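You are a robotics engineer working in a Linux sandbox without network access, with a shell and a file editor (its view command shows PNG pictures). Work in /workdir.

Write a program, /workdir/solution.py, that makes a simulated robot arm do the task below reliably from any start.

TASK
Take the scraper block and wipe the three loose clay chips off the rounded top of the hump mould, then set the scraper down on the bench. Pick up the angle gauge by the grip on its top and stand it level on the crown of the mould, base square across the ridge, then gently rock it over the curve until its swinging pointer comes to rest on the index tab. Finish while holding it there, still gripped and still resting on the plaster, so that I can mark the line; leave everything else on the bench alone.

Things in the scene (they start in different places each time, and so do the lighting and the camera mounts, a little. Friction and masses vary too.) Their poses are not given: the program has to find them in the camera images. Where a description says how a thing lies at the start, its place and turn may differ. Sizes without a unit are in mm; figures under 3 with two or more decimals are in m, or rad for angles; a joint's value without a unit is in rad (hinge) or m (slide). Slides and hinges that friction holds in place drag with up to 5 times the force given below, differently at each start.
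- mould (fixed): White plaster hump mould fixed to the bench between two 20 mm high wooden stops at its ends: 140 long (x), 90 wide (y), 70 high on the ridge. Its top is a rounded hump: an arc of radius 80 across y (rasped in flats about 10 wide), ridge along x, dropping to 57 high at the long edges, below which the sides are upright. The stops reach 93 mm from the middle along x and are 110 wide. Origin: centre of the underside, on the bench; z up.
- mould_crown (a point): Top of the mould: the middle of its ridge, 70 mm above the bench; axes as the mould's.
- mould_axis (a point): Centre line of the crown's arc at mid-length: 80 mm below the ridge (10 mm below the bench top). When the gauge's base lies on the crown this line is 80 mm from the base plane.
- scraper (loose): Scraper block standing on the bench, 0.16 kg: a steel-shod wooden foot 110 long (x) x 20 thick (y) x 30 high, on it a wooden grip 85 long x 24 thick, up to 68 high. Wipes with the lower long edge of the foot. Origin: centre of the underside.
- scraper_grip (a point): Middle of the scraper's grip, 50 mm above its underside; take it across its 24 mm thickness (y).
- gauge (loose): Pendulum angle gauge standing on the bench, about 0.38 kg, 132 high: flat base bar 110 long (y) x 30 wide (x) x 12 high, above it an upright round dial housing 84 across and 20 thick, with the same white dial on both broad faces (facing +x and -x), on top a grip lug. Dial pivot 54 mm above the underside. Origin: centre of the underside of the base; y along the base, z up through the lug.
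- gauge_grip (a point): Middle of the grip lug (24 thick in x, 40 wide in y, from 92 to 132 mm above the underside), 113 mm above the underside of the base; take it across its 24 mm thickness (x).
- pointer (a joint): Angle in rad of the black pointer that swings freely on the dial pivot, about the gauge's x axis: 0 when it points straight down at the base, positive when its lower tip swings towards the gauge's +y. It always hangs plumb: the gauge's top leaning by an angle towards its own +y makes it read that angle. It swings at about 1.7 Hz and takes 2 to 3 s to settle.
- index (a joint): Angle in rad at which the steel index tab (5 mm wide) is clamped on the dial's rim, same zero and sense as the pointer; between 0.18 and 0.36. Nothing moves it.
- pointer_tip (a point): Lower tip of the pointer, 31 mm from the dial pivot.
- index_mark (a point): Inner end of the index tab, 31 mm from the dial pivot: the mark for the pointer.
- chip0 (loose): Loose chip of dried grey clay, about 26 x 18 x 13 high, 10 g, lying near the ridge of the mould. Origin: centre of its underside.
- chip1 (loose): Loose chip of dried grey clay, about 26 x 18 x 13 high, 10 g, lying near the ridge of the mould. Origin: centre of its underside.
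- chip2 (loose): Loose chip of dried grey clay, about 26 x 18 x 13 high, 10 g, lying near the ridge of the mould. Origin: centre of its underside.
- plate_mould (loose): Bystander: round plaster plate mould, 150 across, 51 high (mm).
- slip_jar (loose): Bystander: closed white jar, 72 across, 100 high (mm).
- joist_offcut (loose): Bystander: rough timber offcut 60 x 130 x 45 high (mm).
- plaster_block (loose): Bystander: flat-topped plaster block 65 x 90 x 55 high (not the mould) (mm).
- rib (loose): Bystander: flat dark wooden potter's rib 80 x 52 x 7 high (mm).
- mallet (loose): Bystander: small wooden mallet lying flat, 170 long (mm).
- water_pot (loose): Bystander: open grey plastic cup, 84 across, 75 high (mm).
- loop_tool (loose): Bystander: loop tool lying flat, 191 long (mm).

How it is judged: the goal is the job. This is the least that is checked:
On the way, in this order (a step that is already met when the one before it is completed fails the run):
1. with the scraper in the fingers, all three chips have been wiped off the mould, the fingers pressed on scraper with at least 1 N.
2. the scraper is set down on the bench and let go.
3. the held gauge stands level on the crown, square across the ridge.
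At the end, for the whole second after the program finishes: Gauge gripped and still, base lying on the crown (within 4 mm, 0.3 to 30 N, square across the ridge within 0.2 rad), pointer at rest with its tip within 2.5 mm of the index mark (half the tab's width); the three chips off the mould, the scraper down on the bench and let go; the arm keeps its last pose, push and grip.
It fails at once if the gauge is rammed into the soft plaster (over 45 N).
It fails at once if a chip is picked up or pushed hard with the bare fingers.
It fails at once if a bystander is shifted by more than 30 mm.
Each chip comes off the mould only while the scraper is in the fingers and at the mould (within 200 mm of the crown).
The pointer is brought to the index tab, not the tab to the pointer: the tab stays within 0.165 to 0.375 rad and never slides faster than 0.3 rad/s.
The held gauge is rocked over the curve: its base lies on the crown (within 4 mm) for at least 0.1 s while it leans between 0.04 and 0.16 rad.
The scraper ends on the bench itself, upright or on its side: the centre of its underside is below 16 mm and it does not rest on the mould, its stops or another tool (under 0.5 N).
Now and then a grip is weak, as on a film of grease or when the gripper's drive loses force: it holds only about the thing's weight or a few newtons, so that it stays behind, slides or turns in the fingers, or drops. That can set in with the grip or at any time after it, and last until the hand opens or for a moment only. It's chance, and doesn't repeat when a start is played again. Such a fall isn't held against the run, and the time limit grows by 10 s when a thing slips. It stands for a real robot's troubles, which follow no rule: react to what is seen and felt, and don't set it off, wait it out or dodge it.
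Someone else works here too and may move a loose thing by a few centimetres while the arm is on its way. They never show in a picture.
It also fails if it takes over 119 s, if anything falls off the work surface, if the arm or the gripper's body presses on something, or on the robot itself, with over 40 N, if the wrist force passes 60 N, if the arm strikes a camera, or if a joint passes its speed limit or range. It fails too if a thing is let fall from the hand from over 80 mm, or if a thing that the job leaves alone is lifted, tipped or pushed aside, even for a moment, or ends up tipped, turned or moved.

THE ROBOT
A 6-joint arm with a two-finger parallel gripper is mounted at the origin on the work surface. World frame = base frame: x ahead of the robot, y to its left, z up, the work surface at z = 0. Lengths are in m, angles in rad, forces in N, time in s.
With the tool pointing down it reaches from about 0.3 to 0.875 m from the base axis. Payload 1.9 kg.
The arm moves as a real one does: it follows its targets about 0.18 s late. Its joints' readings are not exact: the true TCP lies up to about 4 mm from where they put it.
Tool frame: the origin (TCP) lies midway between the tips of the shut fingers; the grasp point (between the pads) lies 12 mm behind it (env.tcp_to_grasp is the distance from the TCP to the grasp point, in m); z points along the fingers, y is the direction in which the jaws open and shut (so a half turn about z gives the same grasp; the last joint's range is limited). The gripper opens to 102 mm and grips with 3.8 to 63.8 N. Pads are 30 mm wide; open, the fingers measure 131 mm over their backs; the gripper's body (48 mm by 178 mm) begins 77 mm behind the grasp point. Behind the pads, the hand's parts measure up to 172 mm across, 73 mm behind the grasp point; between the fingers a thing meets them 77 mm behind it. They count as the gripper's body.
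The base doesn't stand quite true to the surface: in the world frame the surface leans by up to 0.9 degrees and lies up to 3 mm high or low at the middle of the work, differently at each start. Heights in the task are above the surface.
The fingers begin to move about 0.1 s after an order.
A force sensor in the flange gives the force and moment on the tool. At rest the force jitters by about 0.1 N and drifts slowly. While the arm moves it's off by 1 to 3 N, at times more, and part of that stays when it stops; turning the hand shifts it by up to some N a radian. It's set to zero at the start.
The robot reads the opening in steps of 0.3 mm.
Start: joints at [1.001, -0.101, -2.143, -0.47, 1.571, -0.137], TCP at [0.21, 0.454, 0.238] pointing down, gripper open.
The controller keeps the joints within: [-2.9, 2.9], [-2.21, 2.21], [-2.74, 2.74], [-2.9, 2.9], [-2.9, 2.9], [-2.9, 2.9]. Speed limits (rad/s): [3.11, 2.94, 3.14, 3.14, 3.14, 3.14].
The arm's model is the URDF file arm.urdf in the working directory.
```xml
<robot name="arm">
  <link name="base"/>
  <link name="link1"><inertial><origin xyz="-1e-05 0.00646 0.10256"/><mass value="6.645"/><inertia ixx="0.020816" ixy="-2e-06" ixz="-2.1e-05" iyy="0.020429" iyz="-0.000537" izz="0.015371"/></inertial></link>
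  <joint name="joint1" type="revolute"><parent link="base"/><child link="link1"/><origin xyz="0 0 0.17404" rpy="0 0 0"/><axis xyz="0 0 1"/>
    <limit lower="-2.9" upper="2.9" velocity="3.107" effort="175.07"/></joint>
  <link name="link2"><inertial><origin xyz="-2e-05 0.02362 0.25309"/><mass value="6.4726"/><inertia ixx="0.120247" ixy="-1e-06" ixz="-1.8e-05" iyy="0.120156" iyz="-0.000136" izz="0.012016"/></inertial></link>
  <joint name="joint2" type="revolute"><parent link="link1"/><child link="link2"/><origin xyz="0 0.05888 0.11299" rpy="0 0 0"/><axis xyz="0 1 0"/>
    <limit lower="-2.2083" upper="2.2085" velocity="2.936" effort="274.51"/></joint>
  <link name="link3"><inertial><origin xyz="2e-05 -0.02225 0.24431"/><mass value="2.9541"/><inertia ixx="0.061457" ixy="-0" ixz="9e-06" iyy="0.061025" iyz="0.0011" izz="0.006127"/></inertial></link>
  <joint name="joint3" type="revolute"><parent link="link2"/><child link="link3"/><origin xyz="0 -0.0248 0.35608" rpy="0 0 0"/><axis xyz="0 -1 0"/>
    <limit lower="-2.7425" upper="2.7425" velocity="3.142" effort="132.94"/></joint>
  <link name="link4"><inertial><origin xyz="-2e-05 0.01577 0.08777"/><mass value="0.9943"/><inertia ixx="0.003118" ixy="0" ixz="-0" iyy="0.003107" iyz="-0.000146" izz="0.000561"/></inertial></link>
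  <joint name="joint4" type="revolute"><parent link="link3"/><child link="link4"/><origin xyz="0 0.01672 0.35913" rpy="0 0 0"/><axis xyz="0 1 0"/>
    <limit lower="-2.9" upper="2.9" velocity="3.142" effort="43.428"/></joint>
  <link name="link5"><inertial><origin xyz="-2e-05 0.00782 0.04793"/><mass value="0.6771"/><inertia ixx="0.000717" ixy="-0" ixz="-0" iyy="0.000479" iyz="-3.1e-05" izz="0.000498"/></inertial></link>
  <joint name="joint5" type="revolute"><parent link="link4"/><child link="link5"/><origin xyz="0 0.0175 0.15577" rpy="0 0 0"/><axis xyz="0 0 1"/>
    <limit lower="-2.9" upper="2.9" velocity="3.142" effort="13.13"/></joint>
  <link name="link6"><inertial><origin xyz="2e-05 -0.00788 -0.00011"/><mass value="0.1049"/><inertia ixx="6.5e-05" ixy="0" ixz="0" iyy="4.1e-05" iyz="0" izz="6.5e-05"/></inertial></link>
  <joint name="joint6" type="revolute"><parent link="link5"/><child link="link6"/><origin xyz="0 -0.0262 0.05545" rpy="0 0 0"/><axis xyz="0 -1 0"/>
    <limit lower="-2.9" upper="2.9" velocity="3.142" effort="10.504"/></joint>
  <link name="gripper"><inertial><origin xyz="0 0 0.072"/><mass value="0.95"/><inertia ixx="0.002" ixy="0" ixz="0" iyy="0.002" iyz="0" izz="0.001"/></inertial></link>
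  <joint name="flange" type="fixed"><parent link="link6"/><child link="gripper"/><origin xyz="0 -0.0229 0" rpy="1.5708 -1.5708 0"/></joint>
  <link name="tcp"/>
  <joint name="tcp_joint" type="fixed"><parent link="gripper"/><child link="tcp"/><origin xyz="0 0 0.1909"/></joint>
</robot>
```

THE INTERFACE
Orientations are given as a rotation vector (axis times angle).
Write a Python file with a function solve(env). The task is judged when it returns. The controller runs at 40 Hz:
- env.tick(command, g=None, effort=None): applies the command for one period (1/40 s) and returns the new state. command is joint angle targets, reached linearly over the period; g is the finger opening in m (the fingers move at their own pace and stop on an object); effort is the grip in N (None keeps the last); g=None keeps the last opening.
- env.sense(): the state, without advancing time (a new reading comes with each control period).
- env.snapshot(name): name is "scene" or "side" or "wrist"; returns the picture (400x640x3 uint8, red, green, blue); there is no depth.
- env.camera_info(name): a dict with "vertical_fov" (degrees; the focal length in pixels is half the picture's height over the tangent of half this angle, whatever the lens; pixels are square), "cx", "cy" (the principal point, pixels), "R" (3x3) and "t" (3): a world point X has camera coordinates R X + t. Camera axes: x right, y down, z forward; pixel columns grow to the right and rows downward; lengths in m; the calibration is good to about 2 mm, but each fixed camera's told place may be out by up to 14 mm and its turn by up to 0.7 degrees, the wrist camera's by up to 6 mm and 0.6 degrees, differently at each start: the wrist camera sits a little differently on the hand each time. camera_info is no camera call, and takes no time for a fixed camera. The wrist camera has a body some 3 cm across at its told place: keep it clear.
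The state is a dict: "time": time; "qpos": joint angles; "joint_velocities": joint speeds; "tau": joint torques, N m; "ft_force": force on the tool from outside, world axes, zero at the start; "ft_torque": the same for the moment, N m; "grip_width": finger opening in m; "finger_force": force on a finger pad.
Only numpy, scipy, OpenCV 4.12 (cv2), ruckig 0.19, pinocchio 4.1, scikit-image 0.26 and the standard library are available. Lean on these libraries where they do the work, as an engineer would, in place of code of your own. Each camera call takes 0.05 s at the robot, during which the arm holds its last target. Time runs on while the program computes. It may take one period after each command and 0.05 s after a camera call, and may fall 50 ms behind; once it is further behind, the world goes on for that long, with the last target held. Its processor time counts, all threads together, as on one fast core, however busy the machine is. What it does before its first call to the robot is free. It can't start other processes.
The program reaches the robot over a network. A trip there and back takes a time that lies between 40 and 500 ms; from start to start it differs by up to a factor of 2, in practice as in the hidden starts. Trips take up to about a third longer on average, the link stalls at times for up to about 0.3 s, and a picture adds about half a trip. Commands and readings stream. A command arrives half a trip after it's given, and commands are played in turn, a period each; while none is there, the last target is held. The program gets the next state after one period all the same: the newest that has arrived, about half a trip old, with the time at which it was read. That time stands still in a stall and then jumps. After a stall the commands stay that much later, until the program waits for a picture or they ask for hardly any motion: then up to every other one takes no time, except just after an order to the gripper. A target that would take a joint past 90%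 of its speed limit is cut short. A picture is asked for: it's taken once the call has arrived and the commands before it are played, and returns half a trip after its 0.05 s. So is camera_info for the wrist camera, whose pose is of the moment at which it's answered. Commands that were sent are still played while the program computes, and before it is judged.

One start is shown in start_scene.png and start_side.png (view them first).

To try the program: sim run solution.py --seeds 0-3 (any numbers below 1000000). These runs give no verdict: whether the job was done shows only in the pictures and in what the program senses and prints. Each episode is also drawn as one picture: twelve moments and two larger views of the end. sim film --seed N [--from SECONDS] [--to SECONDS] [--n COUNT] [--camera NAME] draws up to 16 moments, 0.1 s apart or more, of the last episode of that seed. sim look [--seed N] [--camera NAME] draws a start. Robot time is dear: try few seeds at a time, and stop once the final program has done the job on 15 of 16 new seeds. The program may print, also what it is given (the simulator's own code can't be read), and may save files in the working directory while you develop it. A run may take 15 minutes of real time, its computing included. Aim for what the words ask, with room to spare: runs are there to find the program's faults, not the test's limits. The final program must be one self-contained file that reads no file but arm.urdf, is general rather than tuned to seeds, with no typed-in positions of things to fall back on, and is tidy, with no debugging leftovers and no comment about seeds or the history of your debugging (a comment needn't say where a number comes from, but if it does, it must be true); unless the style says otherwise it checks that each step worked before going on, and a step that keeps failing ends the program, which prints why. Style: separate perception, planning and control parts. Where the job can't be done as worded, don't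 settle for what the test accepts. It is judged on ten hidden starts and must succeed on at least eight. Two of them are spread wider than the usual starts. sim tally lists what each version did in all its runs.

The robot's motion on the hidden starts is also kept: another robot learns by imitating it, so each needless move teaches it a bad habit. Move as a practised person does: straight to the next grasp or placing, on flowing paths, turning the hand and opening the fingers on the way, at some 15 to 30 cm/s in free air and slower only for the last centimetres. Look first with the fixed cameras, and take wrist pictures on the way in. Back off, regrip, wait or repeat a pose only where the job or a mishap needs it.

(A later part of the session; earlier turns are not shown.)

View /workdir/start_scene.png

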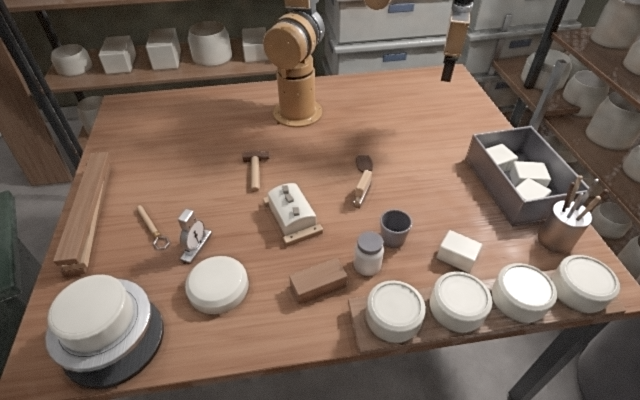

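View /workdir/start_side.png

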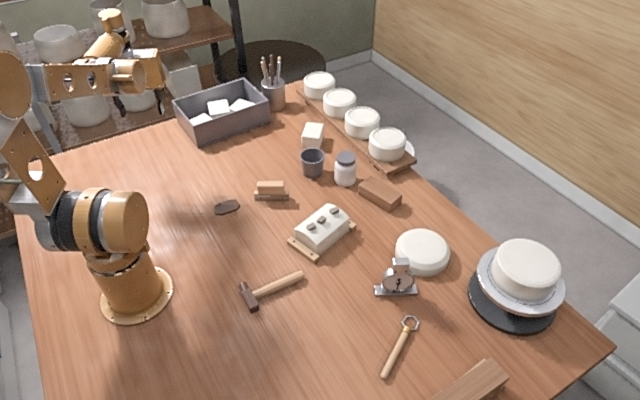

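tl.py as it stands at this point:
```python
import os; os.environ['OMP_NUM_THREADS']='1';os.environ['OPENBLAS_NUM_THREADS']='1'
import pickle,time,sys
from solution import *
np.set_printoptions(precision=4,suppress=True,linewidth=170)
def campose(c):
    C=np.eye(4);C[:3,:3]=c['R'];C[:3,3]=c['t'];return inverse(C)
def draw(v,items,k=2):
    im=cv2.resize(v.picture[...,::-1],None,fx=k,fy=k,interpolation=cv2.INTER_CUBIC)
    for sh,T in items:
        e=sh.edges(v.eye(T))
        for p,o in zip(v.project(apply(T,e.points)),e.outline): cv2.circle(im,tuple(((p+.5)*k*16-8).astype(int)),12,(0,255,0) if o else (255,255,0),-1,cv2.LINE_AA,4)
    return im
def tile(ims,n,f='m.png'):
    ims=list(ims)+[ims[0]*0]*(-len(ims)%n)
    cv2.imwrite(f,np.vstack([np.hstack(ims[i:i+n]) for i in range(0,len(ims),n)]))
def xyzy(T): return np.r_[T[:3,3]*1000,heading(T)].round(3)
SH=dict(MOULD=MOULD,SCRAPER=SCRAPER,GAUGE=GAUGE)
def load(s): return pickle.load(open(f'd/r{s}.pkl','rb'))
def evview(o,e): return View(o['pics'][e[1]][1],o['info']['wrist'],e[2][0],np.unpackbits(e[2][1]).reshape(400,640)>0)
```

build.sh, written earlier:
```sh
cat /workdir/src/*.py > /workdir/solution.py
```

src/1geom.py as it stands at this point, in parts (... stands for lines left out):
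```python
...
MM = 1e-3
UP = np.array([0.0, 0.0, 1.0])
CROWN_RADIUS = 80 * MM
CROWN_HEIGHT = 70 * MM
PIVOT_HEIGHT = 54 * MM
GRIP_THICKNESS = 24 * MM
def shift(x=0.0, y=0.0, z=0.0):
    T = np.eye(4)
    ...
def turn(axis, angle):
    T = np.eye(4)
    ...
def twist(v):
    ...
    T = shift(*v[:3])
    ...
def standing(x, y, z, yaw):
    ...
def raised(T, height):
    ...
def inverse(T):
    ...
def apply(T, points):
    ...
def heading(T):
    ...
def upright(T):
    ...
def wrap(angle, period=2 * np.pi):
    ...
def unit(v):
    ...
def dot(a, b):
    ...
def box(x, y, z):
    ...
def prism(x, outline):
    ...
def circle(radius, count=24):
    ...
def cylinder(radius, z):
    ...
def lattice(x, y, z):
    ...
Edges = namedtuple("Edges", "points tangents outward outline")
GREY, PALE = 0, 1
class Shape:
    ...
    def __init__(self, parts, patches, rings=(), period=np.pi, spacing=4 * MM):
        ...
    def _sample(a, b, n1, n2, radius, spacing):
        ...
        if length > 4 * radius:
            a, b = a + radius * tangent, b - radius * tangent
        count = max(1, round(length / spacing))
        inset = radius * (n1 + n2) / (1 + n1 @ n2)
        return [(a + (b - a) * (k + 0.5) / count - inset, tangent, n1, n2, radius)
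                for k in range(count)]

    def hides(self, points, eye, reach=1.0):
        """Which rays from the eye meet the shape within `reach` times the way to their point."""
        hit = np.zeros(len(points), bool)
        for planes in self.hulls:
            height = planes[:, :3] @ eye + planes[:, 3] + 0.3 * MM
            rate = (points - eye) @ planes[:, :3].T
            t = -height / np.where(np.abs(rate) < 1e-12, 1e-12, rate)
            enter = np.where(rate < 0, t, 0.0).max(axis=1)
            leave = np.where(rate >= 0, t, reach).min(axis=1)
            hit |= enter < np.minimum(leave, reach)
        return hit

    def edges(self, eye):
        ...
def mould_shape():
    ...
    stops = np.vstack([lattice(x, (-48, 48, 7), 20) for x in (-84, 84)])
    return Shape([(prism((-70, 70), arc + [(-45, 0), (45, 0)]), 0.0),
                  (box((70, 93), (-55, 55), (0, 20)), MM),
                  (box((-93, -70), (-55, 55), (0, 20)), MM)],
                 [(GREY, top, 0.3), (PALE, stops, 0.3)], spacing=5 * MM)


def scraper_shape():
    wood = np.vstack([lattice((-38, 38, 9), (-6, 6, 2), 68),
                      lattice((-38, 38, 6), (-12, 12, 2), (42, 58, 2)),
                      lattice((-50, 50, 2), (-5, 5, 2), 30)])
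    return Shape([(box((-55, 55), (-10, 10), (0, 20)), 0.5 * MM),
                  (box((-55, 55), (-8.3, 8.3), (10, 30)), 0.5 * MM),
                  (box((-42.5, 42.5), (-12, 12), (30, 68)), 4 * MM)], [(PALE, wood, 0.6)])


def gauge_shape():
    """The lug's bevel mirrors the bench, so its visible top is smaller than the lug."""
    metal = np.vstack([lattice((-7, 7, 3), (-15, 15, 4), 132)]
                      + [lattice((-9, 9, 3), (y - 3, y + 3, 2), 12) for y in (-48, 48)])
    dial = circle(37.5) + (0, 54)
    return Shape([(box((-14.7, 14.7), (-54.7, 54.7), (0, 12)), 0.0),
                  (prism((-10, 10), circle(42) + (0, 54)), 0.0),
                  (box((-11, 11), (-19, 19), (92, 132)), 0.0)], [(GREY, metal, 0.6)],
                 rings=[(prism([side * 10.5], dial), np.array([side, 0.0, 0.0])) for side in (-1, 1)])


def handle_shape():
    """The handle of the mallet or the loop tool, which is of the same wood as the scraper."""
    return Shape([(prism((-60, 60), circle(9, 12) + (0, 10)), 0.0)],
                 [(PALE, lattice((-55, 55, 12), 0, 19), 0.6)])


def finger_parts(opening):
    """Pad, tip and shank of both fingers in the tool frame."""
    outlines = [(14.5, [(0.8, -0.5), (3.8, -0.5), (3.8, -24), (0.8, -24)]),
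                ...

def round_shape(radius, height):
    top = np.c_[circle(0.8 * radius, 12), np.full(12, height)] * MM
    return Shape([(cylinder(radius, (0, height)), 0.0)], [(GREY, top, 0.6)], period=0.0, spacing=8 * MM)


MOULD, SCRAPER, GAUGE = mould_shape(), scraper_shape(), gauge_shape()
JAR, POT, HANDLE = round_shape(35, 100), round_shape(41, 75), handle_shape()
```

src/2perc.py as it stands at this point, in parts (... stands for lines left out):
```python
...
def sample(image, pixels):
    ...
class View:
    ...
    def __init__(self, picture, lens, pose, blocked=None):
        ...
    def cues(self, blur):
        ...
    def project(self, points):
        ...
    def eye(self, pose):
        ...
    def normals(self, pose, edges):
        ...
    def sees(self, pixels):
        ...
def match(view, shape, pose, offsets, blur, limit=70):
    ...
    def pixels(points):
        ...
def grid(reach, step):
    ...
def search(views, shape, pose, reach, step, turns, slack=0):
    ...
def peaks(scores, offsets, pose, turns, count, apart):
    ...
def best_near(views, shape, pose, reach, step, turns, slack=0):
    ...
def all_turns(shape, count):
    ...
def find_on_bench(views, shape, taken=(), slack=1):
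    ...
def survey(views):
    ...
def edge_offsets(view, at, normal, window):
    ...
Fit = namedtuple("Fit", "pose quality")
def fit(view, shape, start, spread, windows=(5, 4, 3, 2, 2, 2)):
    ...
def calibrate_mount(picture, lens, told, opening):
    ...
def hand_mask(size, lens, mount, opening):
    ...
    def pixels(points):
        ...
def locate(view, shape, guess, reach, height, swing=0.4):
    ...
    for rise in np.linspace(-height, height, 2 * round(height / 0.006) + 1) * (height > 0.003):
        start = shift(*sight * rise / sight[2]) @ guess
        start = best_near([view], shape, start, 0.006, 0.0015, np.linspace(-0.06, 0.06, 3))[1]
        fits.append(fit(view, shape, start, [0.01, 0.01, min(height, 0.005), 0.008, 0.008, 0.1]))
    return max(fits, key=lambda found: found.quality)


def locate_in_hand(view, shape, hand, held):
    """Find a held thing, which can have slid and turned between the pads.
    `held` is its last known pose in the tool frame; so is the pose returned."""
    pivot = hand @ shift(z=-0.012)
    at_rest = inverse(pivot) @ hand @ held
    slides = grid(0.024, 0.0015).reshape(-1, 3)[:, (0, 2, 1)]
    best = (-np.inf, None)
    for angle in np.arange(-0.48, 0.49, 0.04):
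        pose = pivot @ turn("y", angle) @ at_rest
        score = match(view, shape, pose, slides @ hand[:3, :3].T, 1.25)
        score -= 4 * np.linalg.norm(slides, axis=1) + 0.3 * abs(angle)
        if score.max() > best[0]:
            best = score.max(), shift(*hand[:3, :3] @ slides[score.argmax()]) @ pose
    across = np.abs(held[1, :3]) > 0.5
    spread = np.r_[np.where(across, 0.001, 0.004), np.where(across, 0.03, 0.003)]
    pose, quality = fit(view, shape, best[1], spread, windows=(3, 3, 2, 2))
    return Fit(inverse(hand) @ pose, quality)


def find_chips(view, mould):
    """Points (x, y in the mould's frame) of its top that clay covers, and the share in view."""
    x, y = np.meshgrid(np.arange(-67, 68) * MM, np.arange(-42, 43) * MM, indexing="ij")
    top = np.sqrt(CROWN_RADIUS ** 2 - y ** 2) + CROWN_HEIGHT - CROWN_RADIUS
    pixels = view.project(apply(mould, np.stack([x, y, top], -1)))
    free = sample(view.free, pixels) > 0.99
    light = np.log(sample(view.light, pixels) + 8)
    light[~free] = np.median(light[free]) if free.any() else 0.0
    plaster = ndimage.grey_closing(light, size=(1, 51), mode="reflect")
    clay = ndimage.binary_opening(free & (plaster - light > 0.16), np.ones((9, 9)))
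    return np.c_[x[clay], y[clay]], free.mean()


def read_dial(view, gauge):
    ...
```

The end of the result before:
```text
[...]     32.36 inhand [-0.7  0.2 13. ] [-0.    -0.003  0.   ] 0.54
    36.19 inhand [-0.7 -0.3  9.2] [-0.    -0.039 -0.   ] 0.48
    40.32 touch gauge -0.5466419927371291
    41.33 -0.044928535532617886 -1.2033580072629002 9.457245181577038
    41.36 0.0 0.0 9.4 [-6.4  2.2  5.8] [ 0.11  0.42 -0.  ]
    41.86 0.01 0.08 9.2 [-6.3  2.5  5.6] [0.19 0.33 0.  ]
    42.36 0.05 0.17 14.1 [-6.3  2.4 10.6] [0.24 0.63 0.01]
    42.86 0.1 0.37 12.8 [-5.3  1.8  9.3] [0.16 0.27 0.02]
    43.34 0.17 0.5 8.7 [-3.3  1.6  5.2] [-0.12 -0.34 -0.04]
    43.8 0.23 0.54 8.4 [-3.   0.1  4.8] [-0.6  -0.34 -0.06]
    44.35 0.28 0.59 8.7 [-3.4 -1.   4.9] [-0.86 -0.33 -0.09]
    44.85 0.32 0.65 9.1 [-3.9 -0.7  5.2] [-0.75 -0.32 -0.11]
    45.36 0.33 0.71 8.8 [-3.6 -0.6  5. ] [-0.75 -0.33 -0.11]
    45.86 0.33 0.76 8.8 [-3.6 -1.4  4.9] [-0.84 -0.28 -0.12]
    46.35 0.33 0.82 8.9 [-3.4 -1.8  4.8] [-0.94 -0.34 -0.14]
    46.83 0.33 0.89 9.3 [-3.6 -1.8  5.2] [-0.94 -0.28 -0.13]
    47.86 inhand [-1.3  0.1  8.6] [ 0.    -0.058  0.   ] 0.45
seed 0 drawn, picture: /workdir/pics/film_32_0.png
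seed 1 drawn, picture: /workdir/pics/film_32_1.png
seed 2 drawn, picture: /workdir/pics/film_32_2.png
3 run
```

```bash
cd /workdir; cat > t7.py <<'E'
from tl import *
ims=[]
for s in (0,1,2):
    o=load(s)
    for e in o['ev']:
        if e[0] in('locate','locate_in_hand') and e[3][0]=='GAUGE':
            v=evview(o,e);T=e[5][0] if e[0]=='locate' else e[3][1]@e[5][0]
            c=int(v.project(apply(T,[0,0,.07]))[0]*2);ims.append(draw(v,[(GAUGE,T)],2)[100:680,c-190:c+190])
tile(ims,5)
E
python t7.py
```

View /workdir/m.png

View /workdir/pics/film_32_2.png

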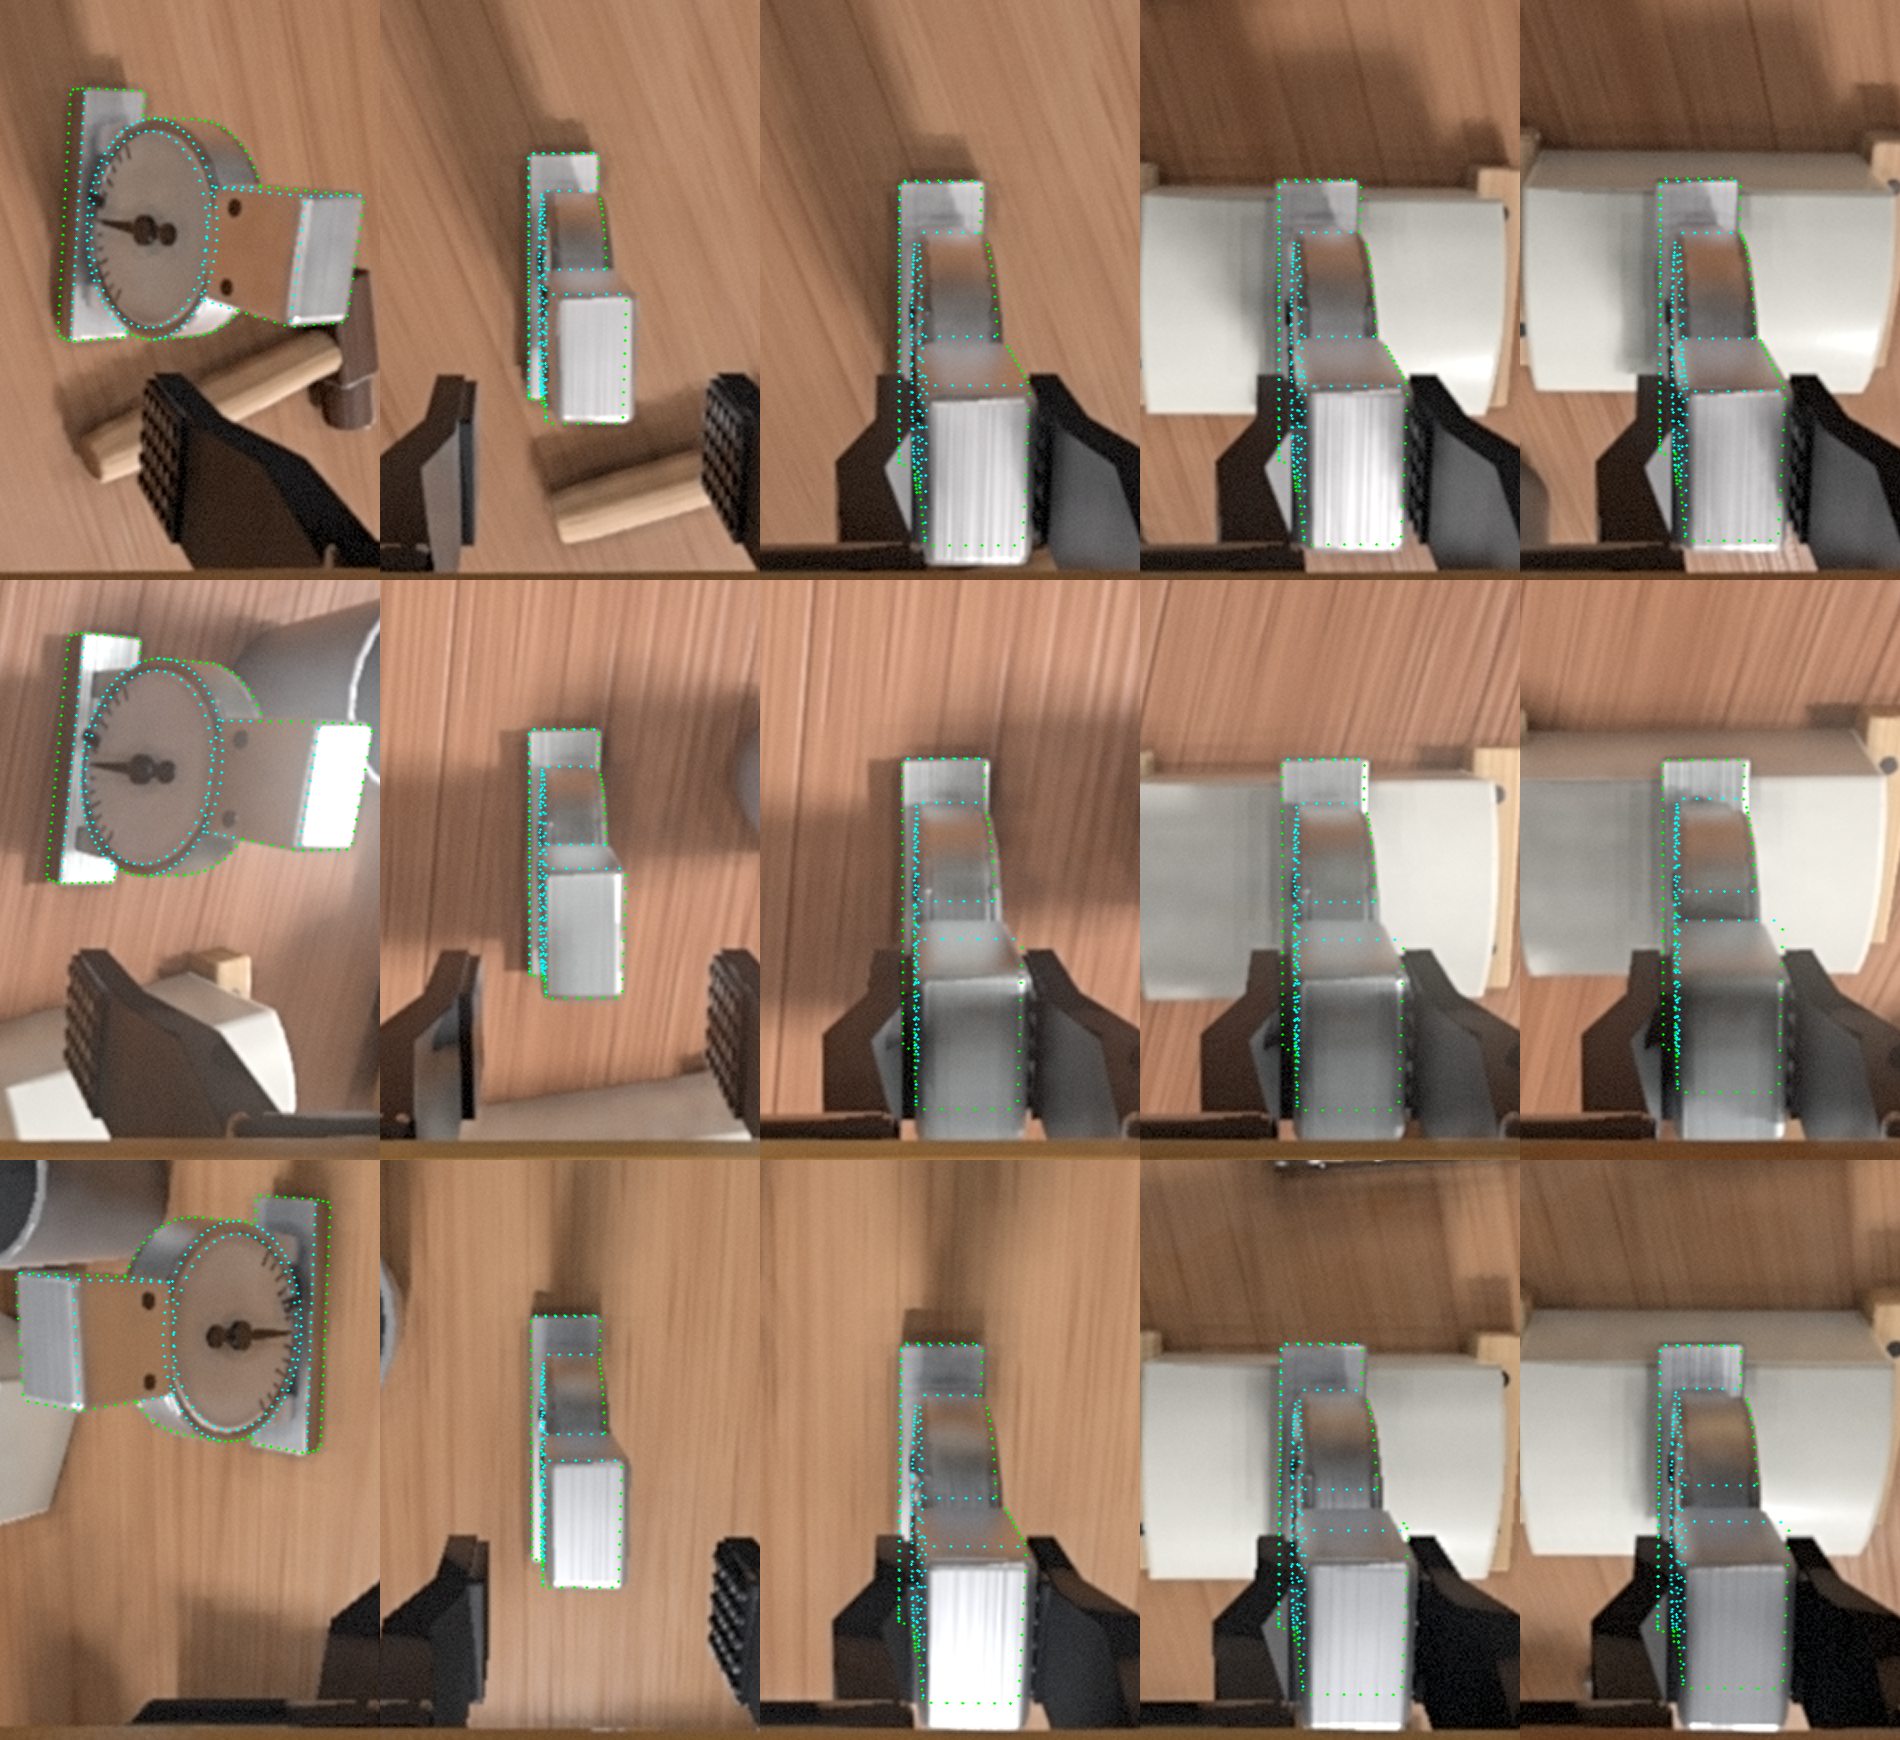

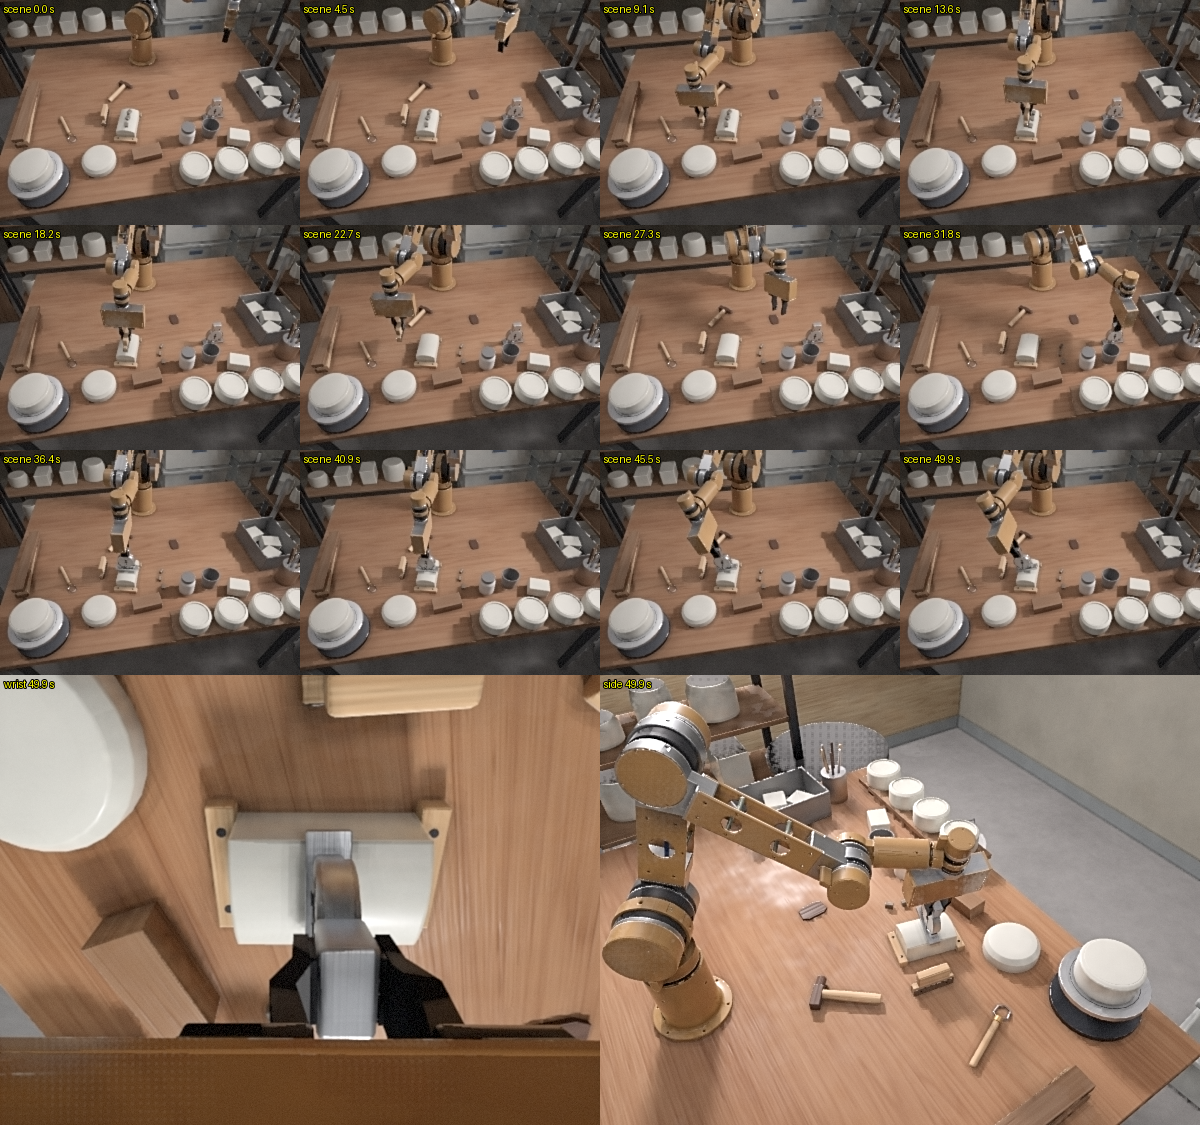

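```bash
cd /workdir; cat > plot.py <<'E'
from tl import *
K=Kinematics();rows=[]
for s in sys.argv[1:]:
    L=load(s)['log'];t=np.array([r['time'] for *_,r in L]);H=np.array([K.hand(r['qpos']) for *_,r in L]);C=np.array([K.hand(c) for c,*_ in L])
    im=np.full((420,1900,3),255,np.uint8);k=1880/t[-1]
    for x in range(0,int(t[-1])+1): cv2.line(im,(int(x*k),0),(int(x*k),420),(225,)*3);cv2.putText(im,str(x),(int(x*k),415),0,.35,(0,0,0))
    for y in range(0,420,50):cv2.line(im,(0,y),(1900,y),(225,)*3)
    push=np.array([-h[:3,2]@r['ft_force'] for h,(*_,r) in zip(H,L)]);sp=np.r_[0,np.linalg.norm(np.diff(C[:,:3,3],axis=0),axis=1)*40]
    for y,c in [(push*10,(0,0,255)),(np.array([r['finger_force'] for *_,r in L])*5,(0,160,0)),(np.array([r['grip_width'] for *_,r in L])*2000,(200,0,200)),(H[:,2,3]*1000,(255,0,0)),(sp*500,(0,180,255))]:
        cv2.polylines(im,[np.c_[t*k,350-y].astype(np.int32)],False,c,1,cv2.LINE_AA)
    cv2.putText(im,f'seed {s}: red push 5N/div, green finger 10N/div, blue z 50mm/div, orange speed .1/div',(5,15),0,.5,(0,0,0));rows.append(im)
cv2.imwrite('m2.png',np.vstack(rows))
E
python plot.py 0 1 2; cat > t7.py <<'E'
from tl import *
ims=[]
for s in (0,1,2):
    o=load(s)
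    for e in o['ev']:
        if e[0] in('locate_in_hand',) and e[3][0]=='SCRAPER':
            v=evview(o,e);T=e[3][1]@e[3][2]
            c=int(v.project(apply(T,[0,0,.07]))[0]*3);ims.append(draw(v,[(SCRAPER,T)],3)[380:1020,c-160:c+160])
tile(ims[:2]+ims[3:5]+ims[6:8],6)
E
python t7.py
```

View /workdir/m2.png

View /workdir/m.png

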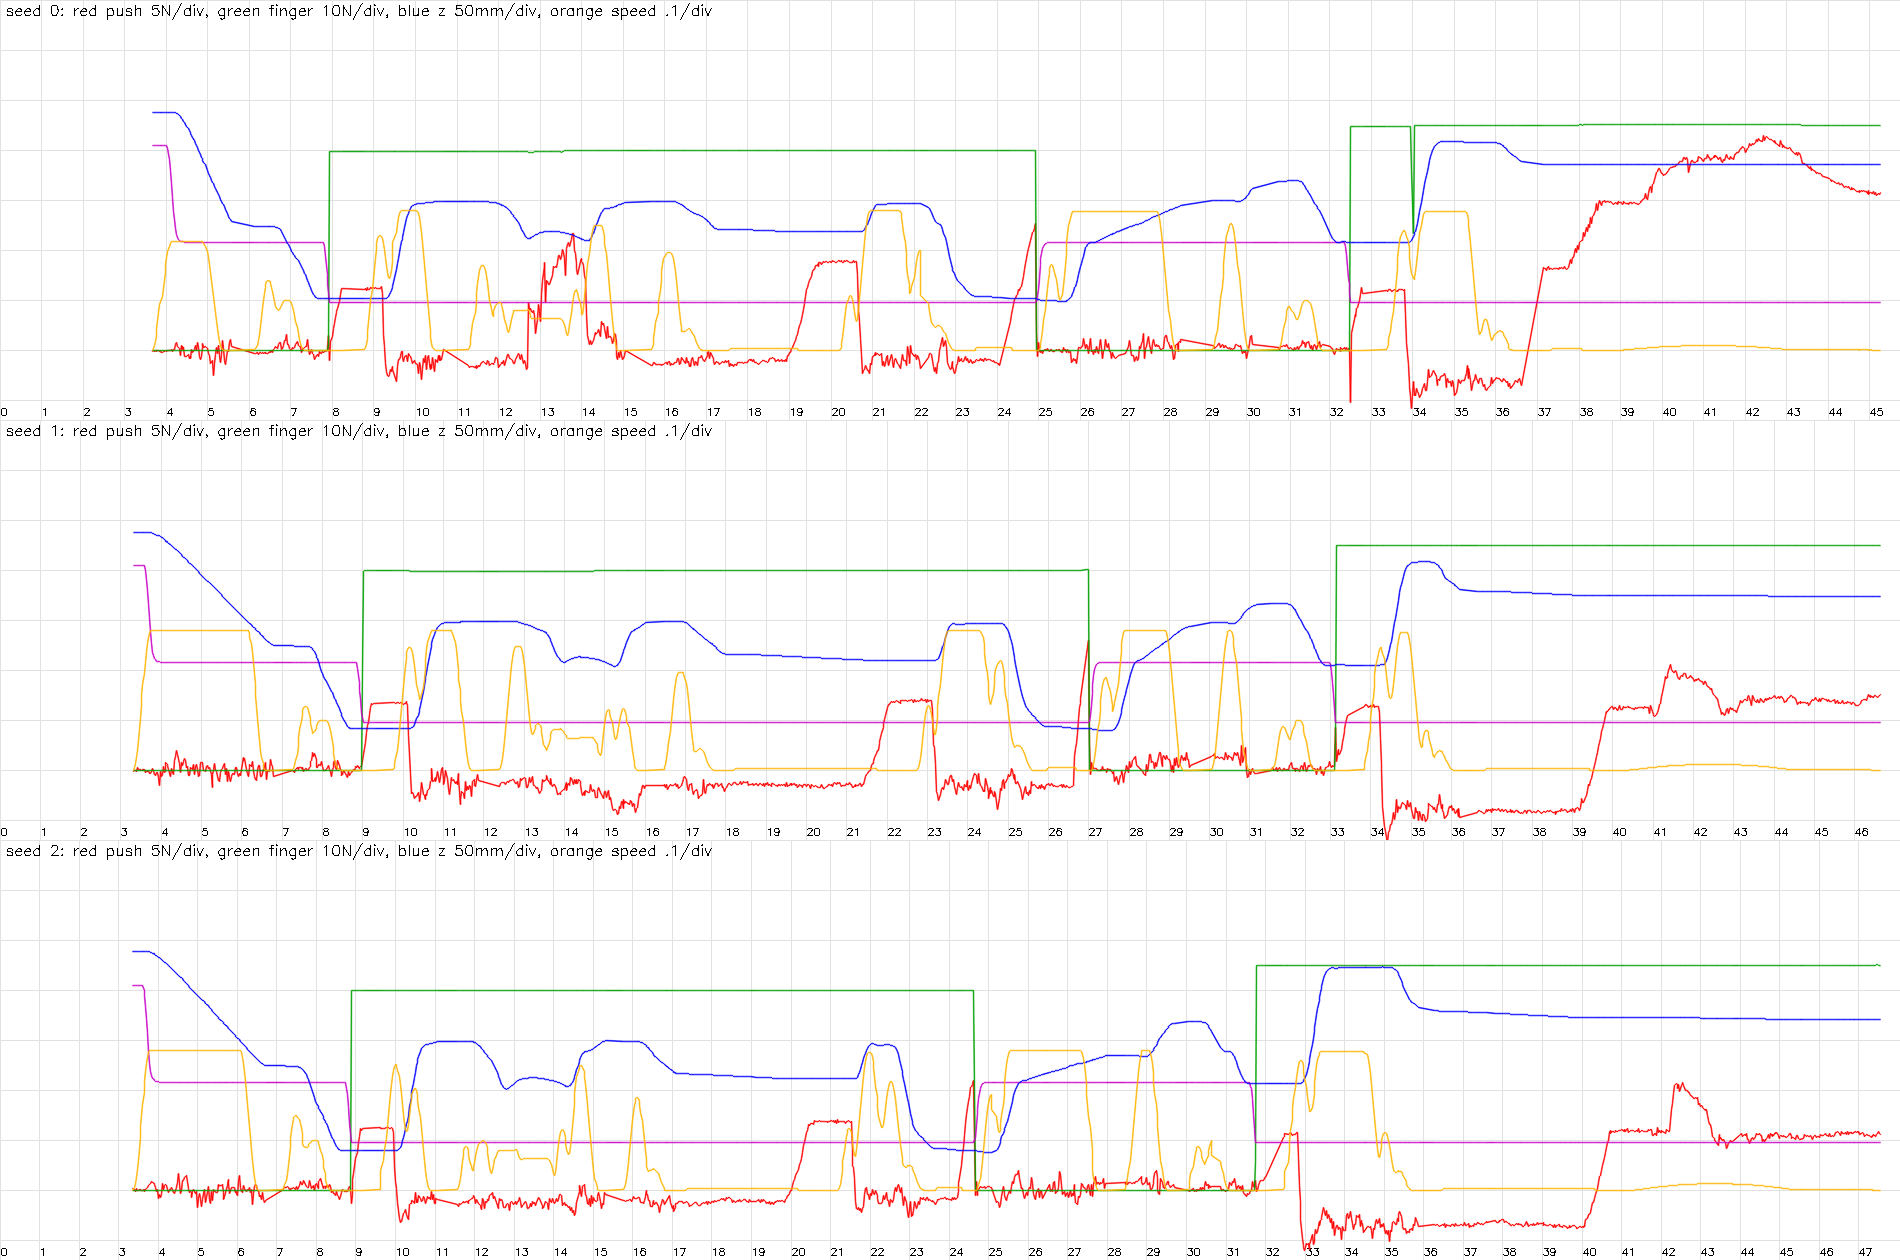

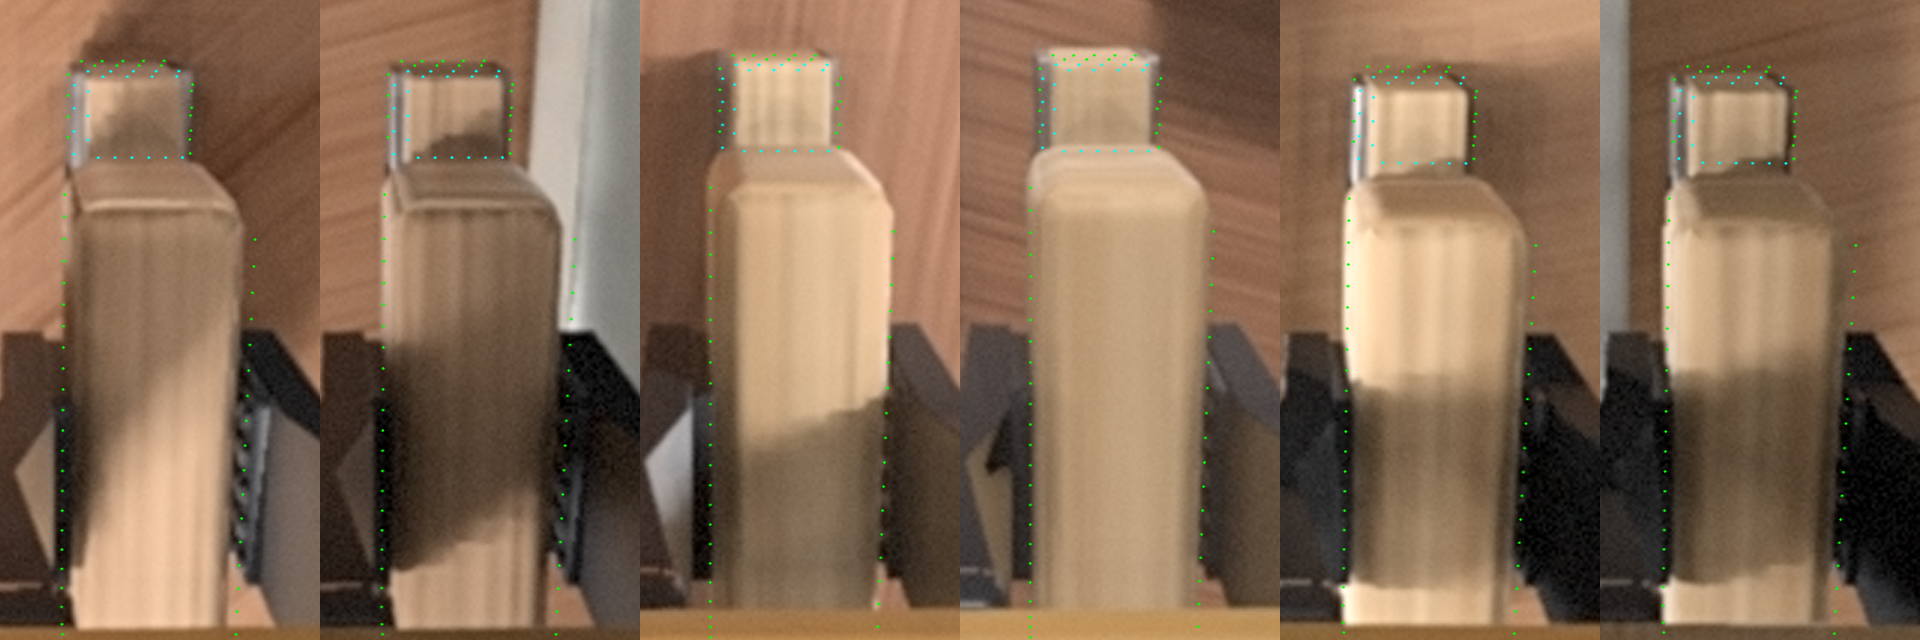

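```bash
cd /workdir; python - <<'E'
p='src/1geom.py';s=open(p).read()
s=s.replace('''    def hides(self''','''    def crosswise(self, axis):
        """A copy with only the edges along one axis, rounded ones too."""
        other, keep = copy.copy(self), np.abs(self.tangent[:, axis]) > 0.99
        for name in ("core", "tangent", "n1", "n2", "radius"):
            setattr(other, name, getattr(self, name)[keep])
        other.drawn, other.patches = dot(other.n1, other.n2) < 0.7, []
        return other

    def hides(self''')
s=s.replace("def scraper_shape():","def scraper_shape(spacing=4 * MM):").replace("def gauge_shape():","def gauge_shape(spacing=4 * MM):")
s=s.replace("4 * MM)], [(PALE, wood, 0.6)])","4 * MM)], [(PALE, wood, 0.6)], spacing=spacing)").replace("for side in (-1, 1)])\n\n\ndef handle","for side in (-1, 1)],\n                 spacing=spacing)\n\n\ndef handle")
s=s.replace("handle_shape()\n","handle_shape()\n# A held thing is seen end on: the edges that run from pad to pad tell how it sits.\nHELD = {SCRAPER: scraper_shape(2 * MM).crosswise(1), GAUGE: gauge_shape(2 * MM).crosswise(0)}\n")
open(p,'w').write(s)
p='src/2perc.py';s=open(p).read()
a=s.index("def locate_in_hand");b=s.index("def find_chips")
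s=s[:a]+'''def locate_in_hand(view, shape, hand, held):
    """Find a held thing, which can have slid and turned between the pads.
    `held` is its last known pose in the tool frame; so is the pose returned."""
    pivot = hand @ shift(z=-0.012)
    at_rest = inverse(pivot) @ hand @ held
    slides = lattice((-10, 10, 41), 0, (-12, 24, 25))
    best = (-np.inf, None)
    for angle in np.arange(-0.3, 0.301, 0.015):
        pose = pivot @ turn("y", angle) @ at_rest
        score = match(view, HELD[shape], pose, slides @ hand[:3, :3].T, 1.0)
        score -= 15 * np.abs(slides[:, 0]) + 5 * np.abs(slides[:, 2]) + 0.5 * abs(angle)
        if score.max() > best[0]:
            best = score.max(), shift(*hand[:3, :3] @ slides[score.argmax()]) @ pose
    across = np.abs(held[1, :3]) > 0.5
    spread = np.r_[np.where(across, 0.0, 0.001), np.where(across, 0.01, 0.0)]
    pose, quality = fit(view, HELD[shape], best[1], spread, windows=(2, 2))
    return Fit(inverse(hand) @ pose, quality)


'''+s[b:]
open(p,'w').write(s)
E
sed -i 's/^import os/import copy\nimport os/' src/0head.py; sh build.sh
cat > t7.py <<'E'
from tl import *
ims=[]
for s in sys.argv[1:]:
    o=load(s)
    for e in o['ev']:
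        if e[0] in('locate_in_hand',):
            v=evview(o,e);sh=SH[e[3][0]];t=time.process_time();F=locate_in_hand(v,sh,e[3][1],e[3][2]);t=time.process_time()-t
            D=shift(z=.012)@F.pose@inverse(e[3][2])@shift(z=-.012)
            print(s,e[3][0],(D[[0,2],3]*1e3).round(1),round(D[0,2],3),round(F.quality,2),round(t,2))
            T=e[3][1]@F.pose
            c=int(v.project(apply(T,[0,0,.07]))[0]*2);ims.append(draw(v,[(HELD[sh],T)],2)[200:680,c-100:c+100])
tile(ims,9)
E
python t7.py 0 1 2
```

View /workdir/m.png

```text
0 SCRAPER [ 0.1 -0. ] -0.013 0.36 0.05
0 SCRAPER [-0.3 -0. ] 0.0 0.41 0.05
0 SCRAPER [0.6 0. ] -0.062 0.52 0.05
0 GAUGE [0. 3.] -0.0 0.66 0.05
0 GAUGE [1.9 1.4] -0.014 0.65 0.05
0 GAUGE [0.  7.5] -0.003 0.56 0.05
1 SCRAPER [0.9 0. ] -0.001 0.44 0.05
1 SCRAPER [0.8 0.1] 0.013 0.53 0.05
1 SCRAPER [0.8 0. ] 0.013 0.47 0.05
1 GAUGE [0.1 1.5] -0.002 0.64 0.05
1 GAUGE [-0.1  1.5] -0.002 0.59 0.05
1 GAUGE [-0.4  4.5] -0.003 0.6 0.05
2 SCRAPER [-0.7 -0.1] -0.06 0.43 0.05
2 SCRAPER [-1.5 -0. ] 0.003 0.54 0.05
2 SCRAPER [-1.6 -1.5] 0.013 0.54 0.05
2 GAUGE [0.3 0. ] -0.002 0.59 0.05
2 GAUGE [ 0.4 -0. ] 0.001 0.69 0.05
2 GAUGE [-0.3  1.4] 0.001 0.61 0.05
```

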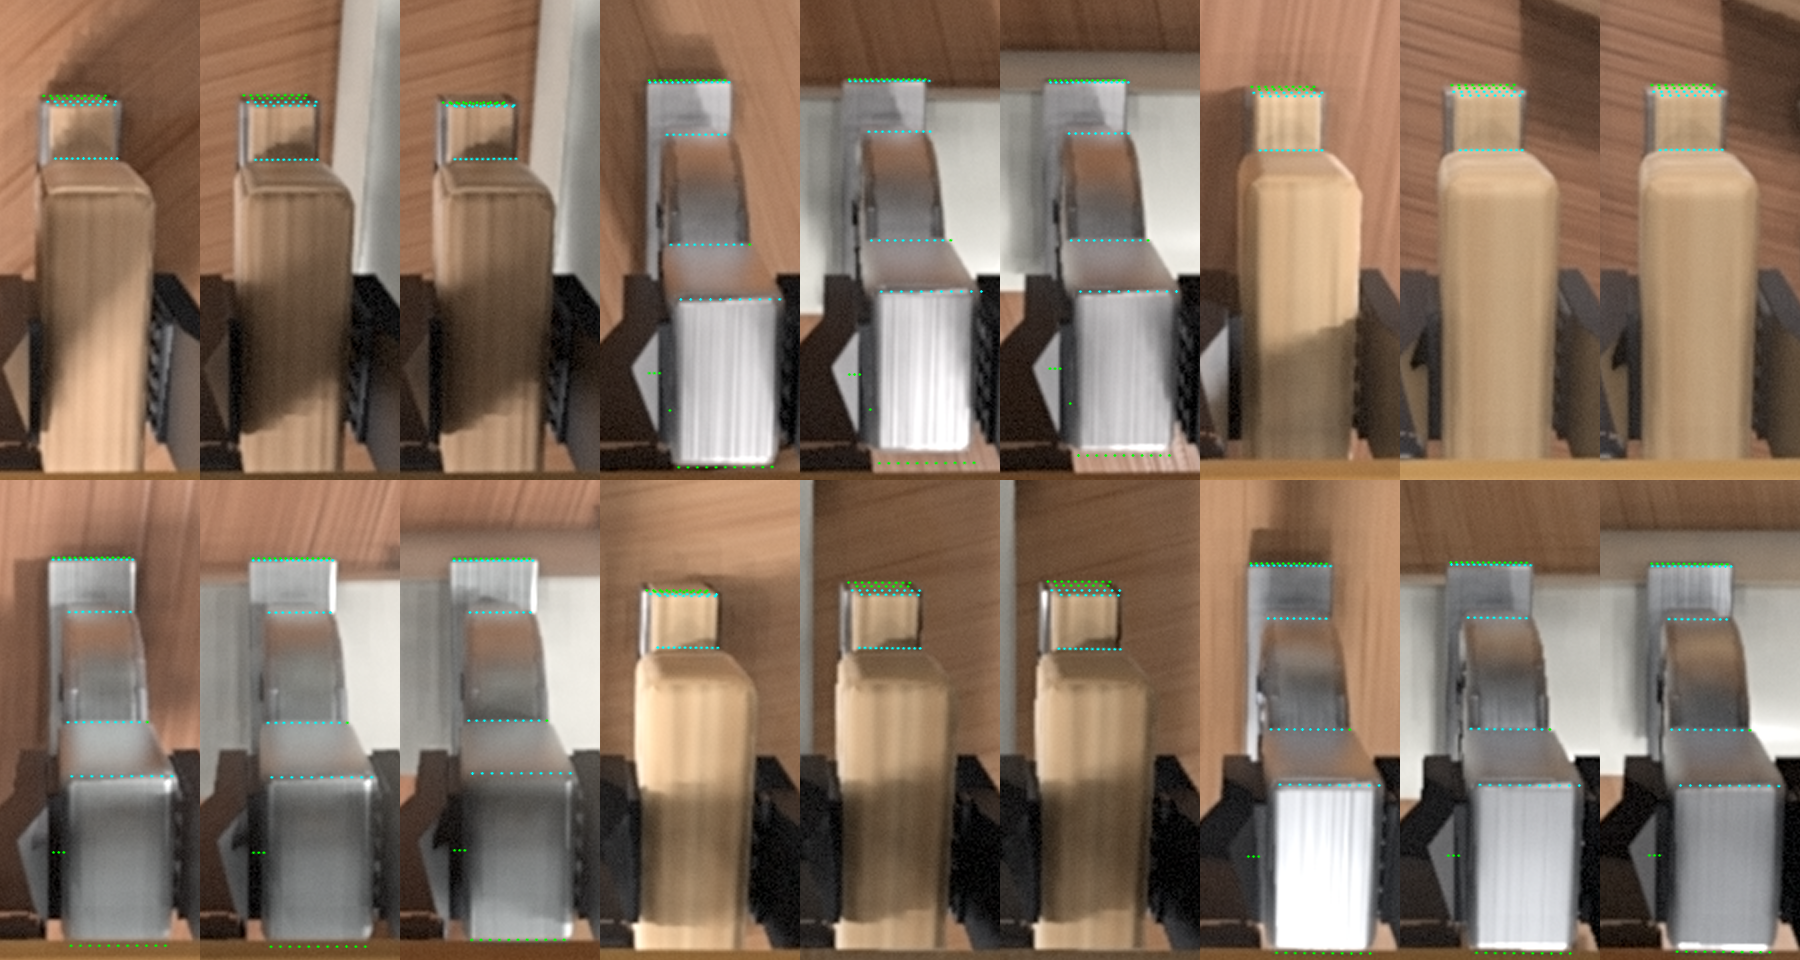

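```bash
cd /workdir; cat > t8.py <<'E'
from tl import *
ims=[];d=[]
for s in sys.argv[1:]:
    o=load(s)
    for e in o['ev']:
        if e[0]=='find_chips':
            v=evview(o,e);m=e[3][0]
            x, y = np.meshgrid(np.arange(-67, 68) * MM, np.arange(-42, 43) * MM, indexing="ij")
            px=v.project(apply(m,np.stack([x,y,np.sqrt(.08**2-y*y)-.01],-1)));im=sample(v.picture[...,::-1],px);red=sample(v.tones,px)[...,1]/3
            c,f=find_chips(v,m);mk=im*0;mk[np.round(c[:,0]*1e3+67).astype(int),np.round(c[:,1]*1e3+42).astype(int)]=255;mk[sample(v.free,px)<.99]=90
            ims.append(cv2.resize(np.vstack([im,cv2.cvtColor(np.clip(red*1000+80,0,255).astype(np.uint8),8),mk]),None,fx=1.5,fy=1.5))
        if e[0]=='read_dial':
            v=evview(o,e);T=e[3][0];sd=np.sign(v.eye(T)[0]);y,z=np.meshgrid(np.linspace(-30,30,300),np.linspace(76,6,350))
            im=cv2.remap(v.picture[...,::-1],v.project(apply(T,np.stack([y*0+sd*12,y,z],-1)*MM)).astype(np.float32),None,cv2.INTER_CUBIC)
            im=cv2.normalize(im,None,0,300,cv2.NORM_MINMAX);a,c=read_dial(v,T)
            cv2.line(im,(150,110),(int(150+150*np.sin(a)),int(110+150*np.cos(a))),(0,255,0),1);cv2.putText(im,f'{s} {a:.3f} {c:.2f}',(3,14),0,.5,(0,0,255));d.append(im)
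tile(ims,min(len(ims),14));tile(d,min(6,len(d)),'m2.png')
E
python t8.py 0 1 2
```

View /workdir/m.png

View /workdir/m2.png

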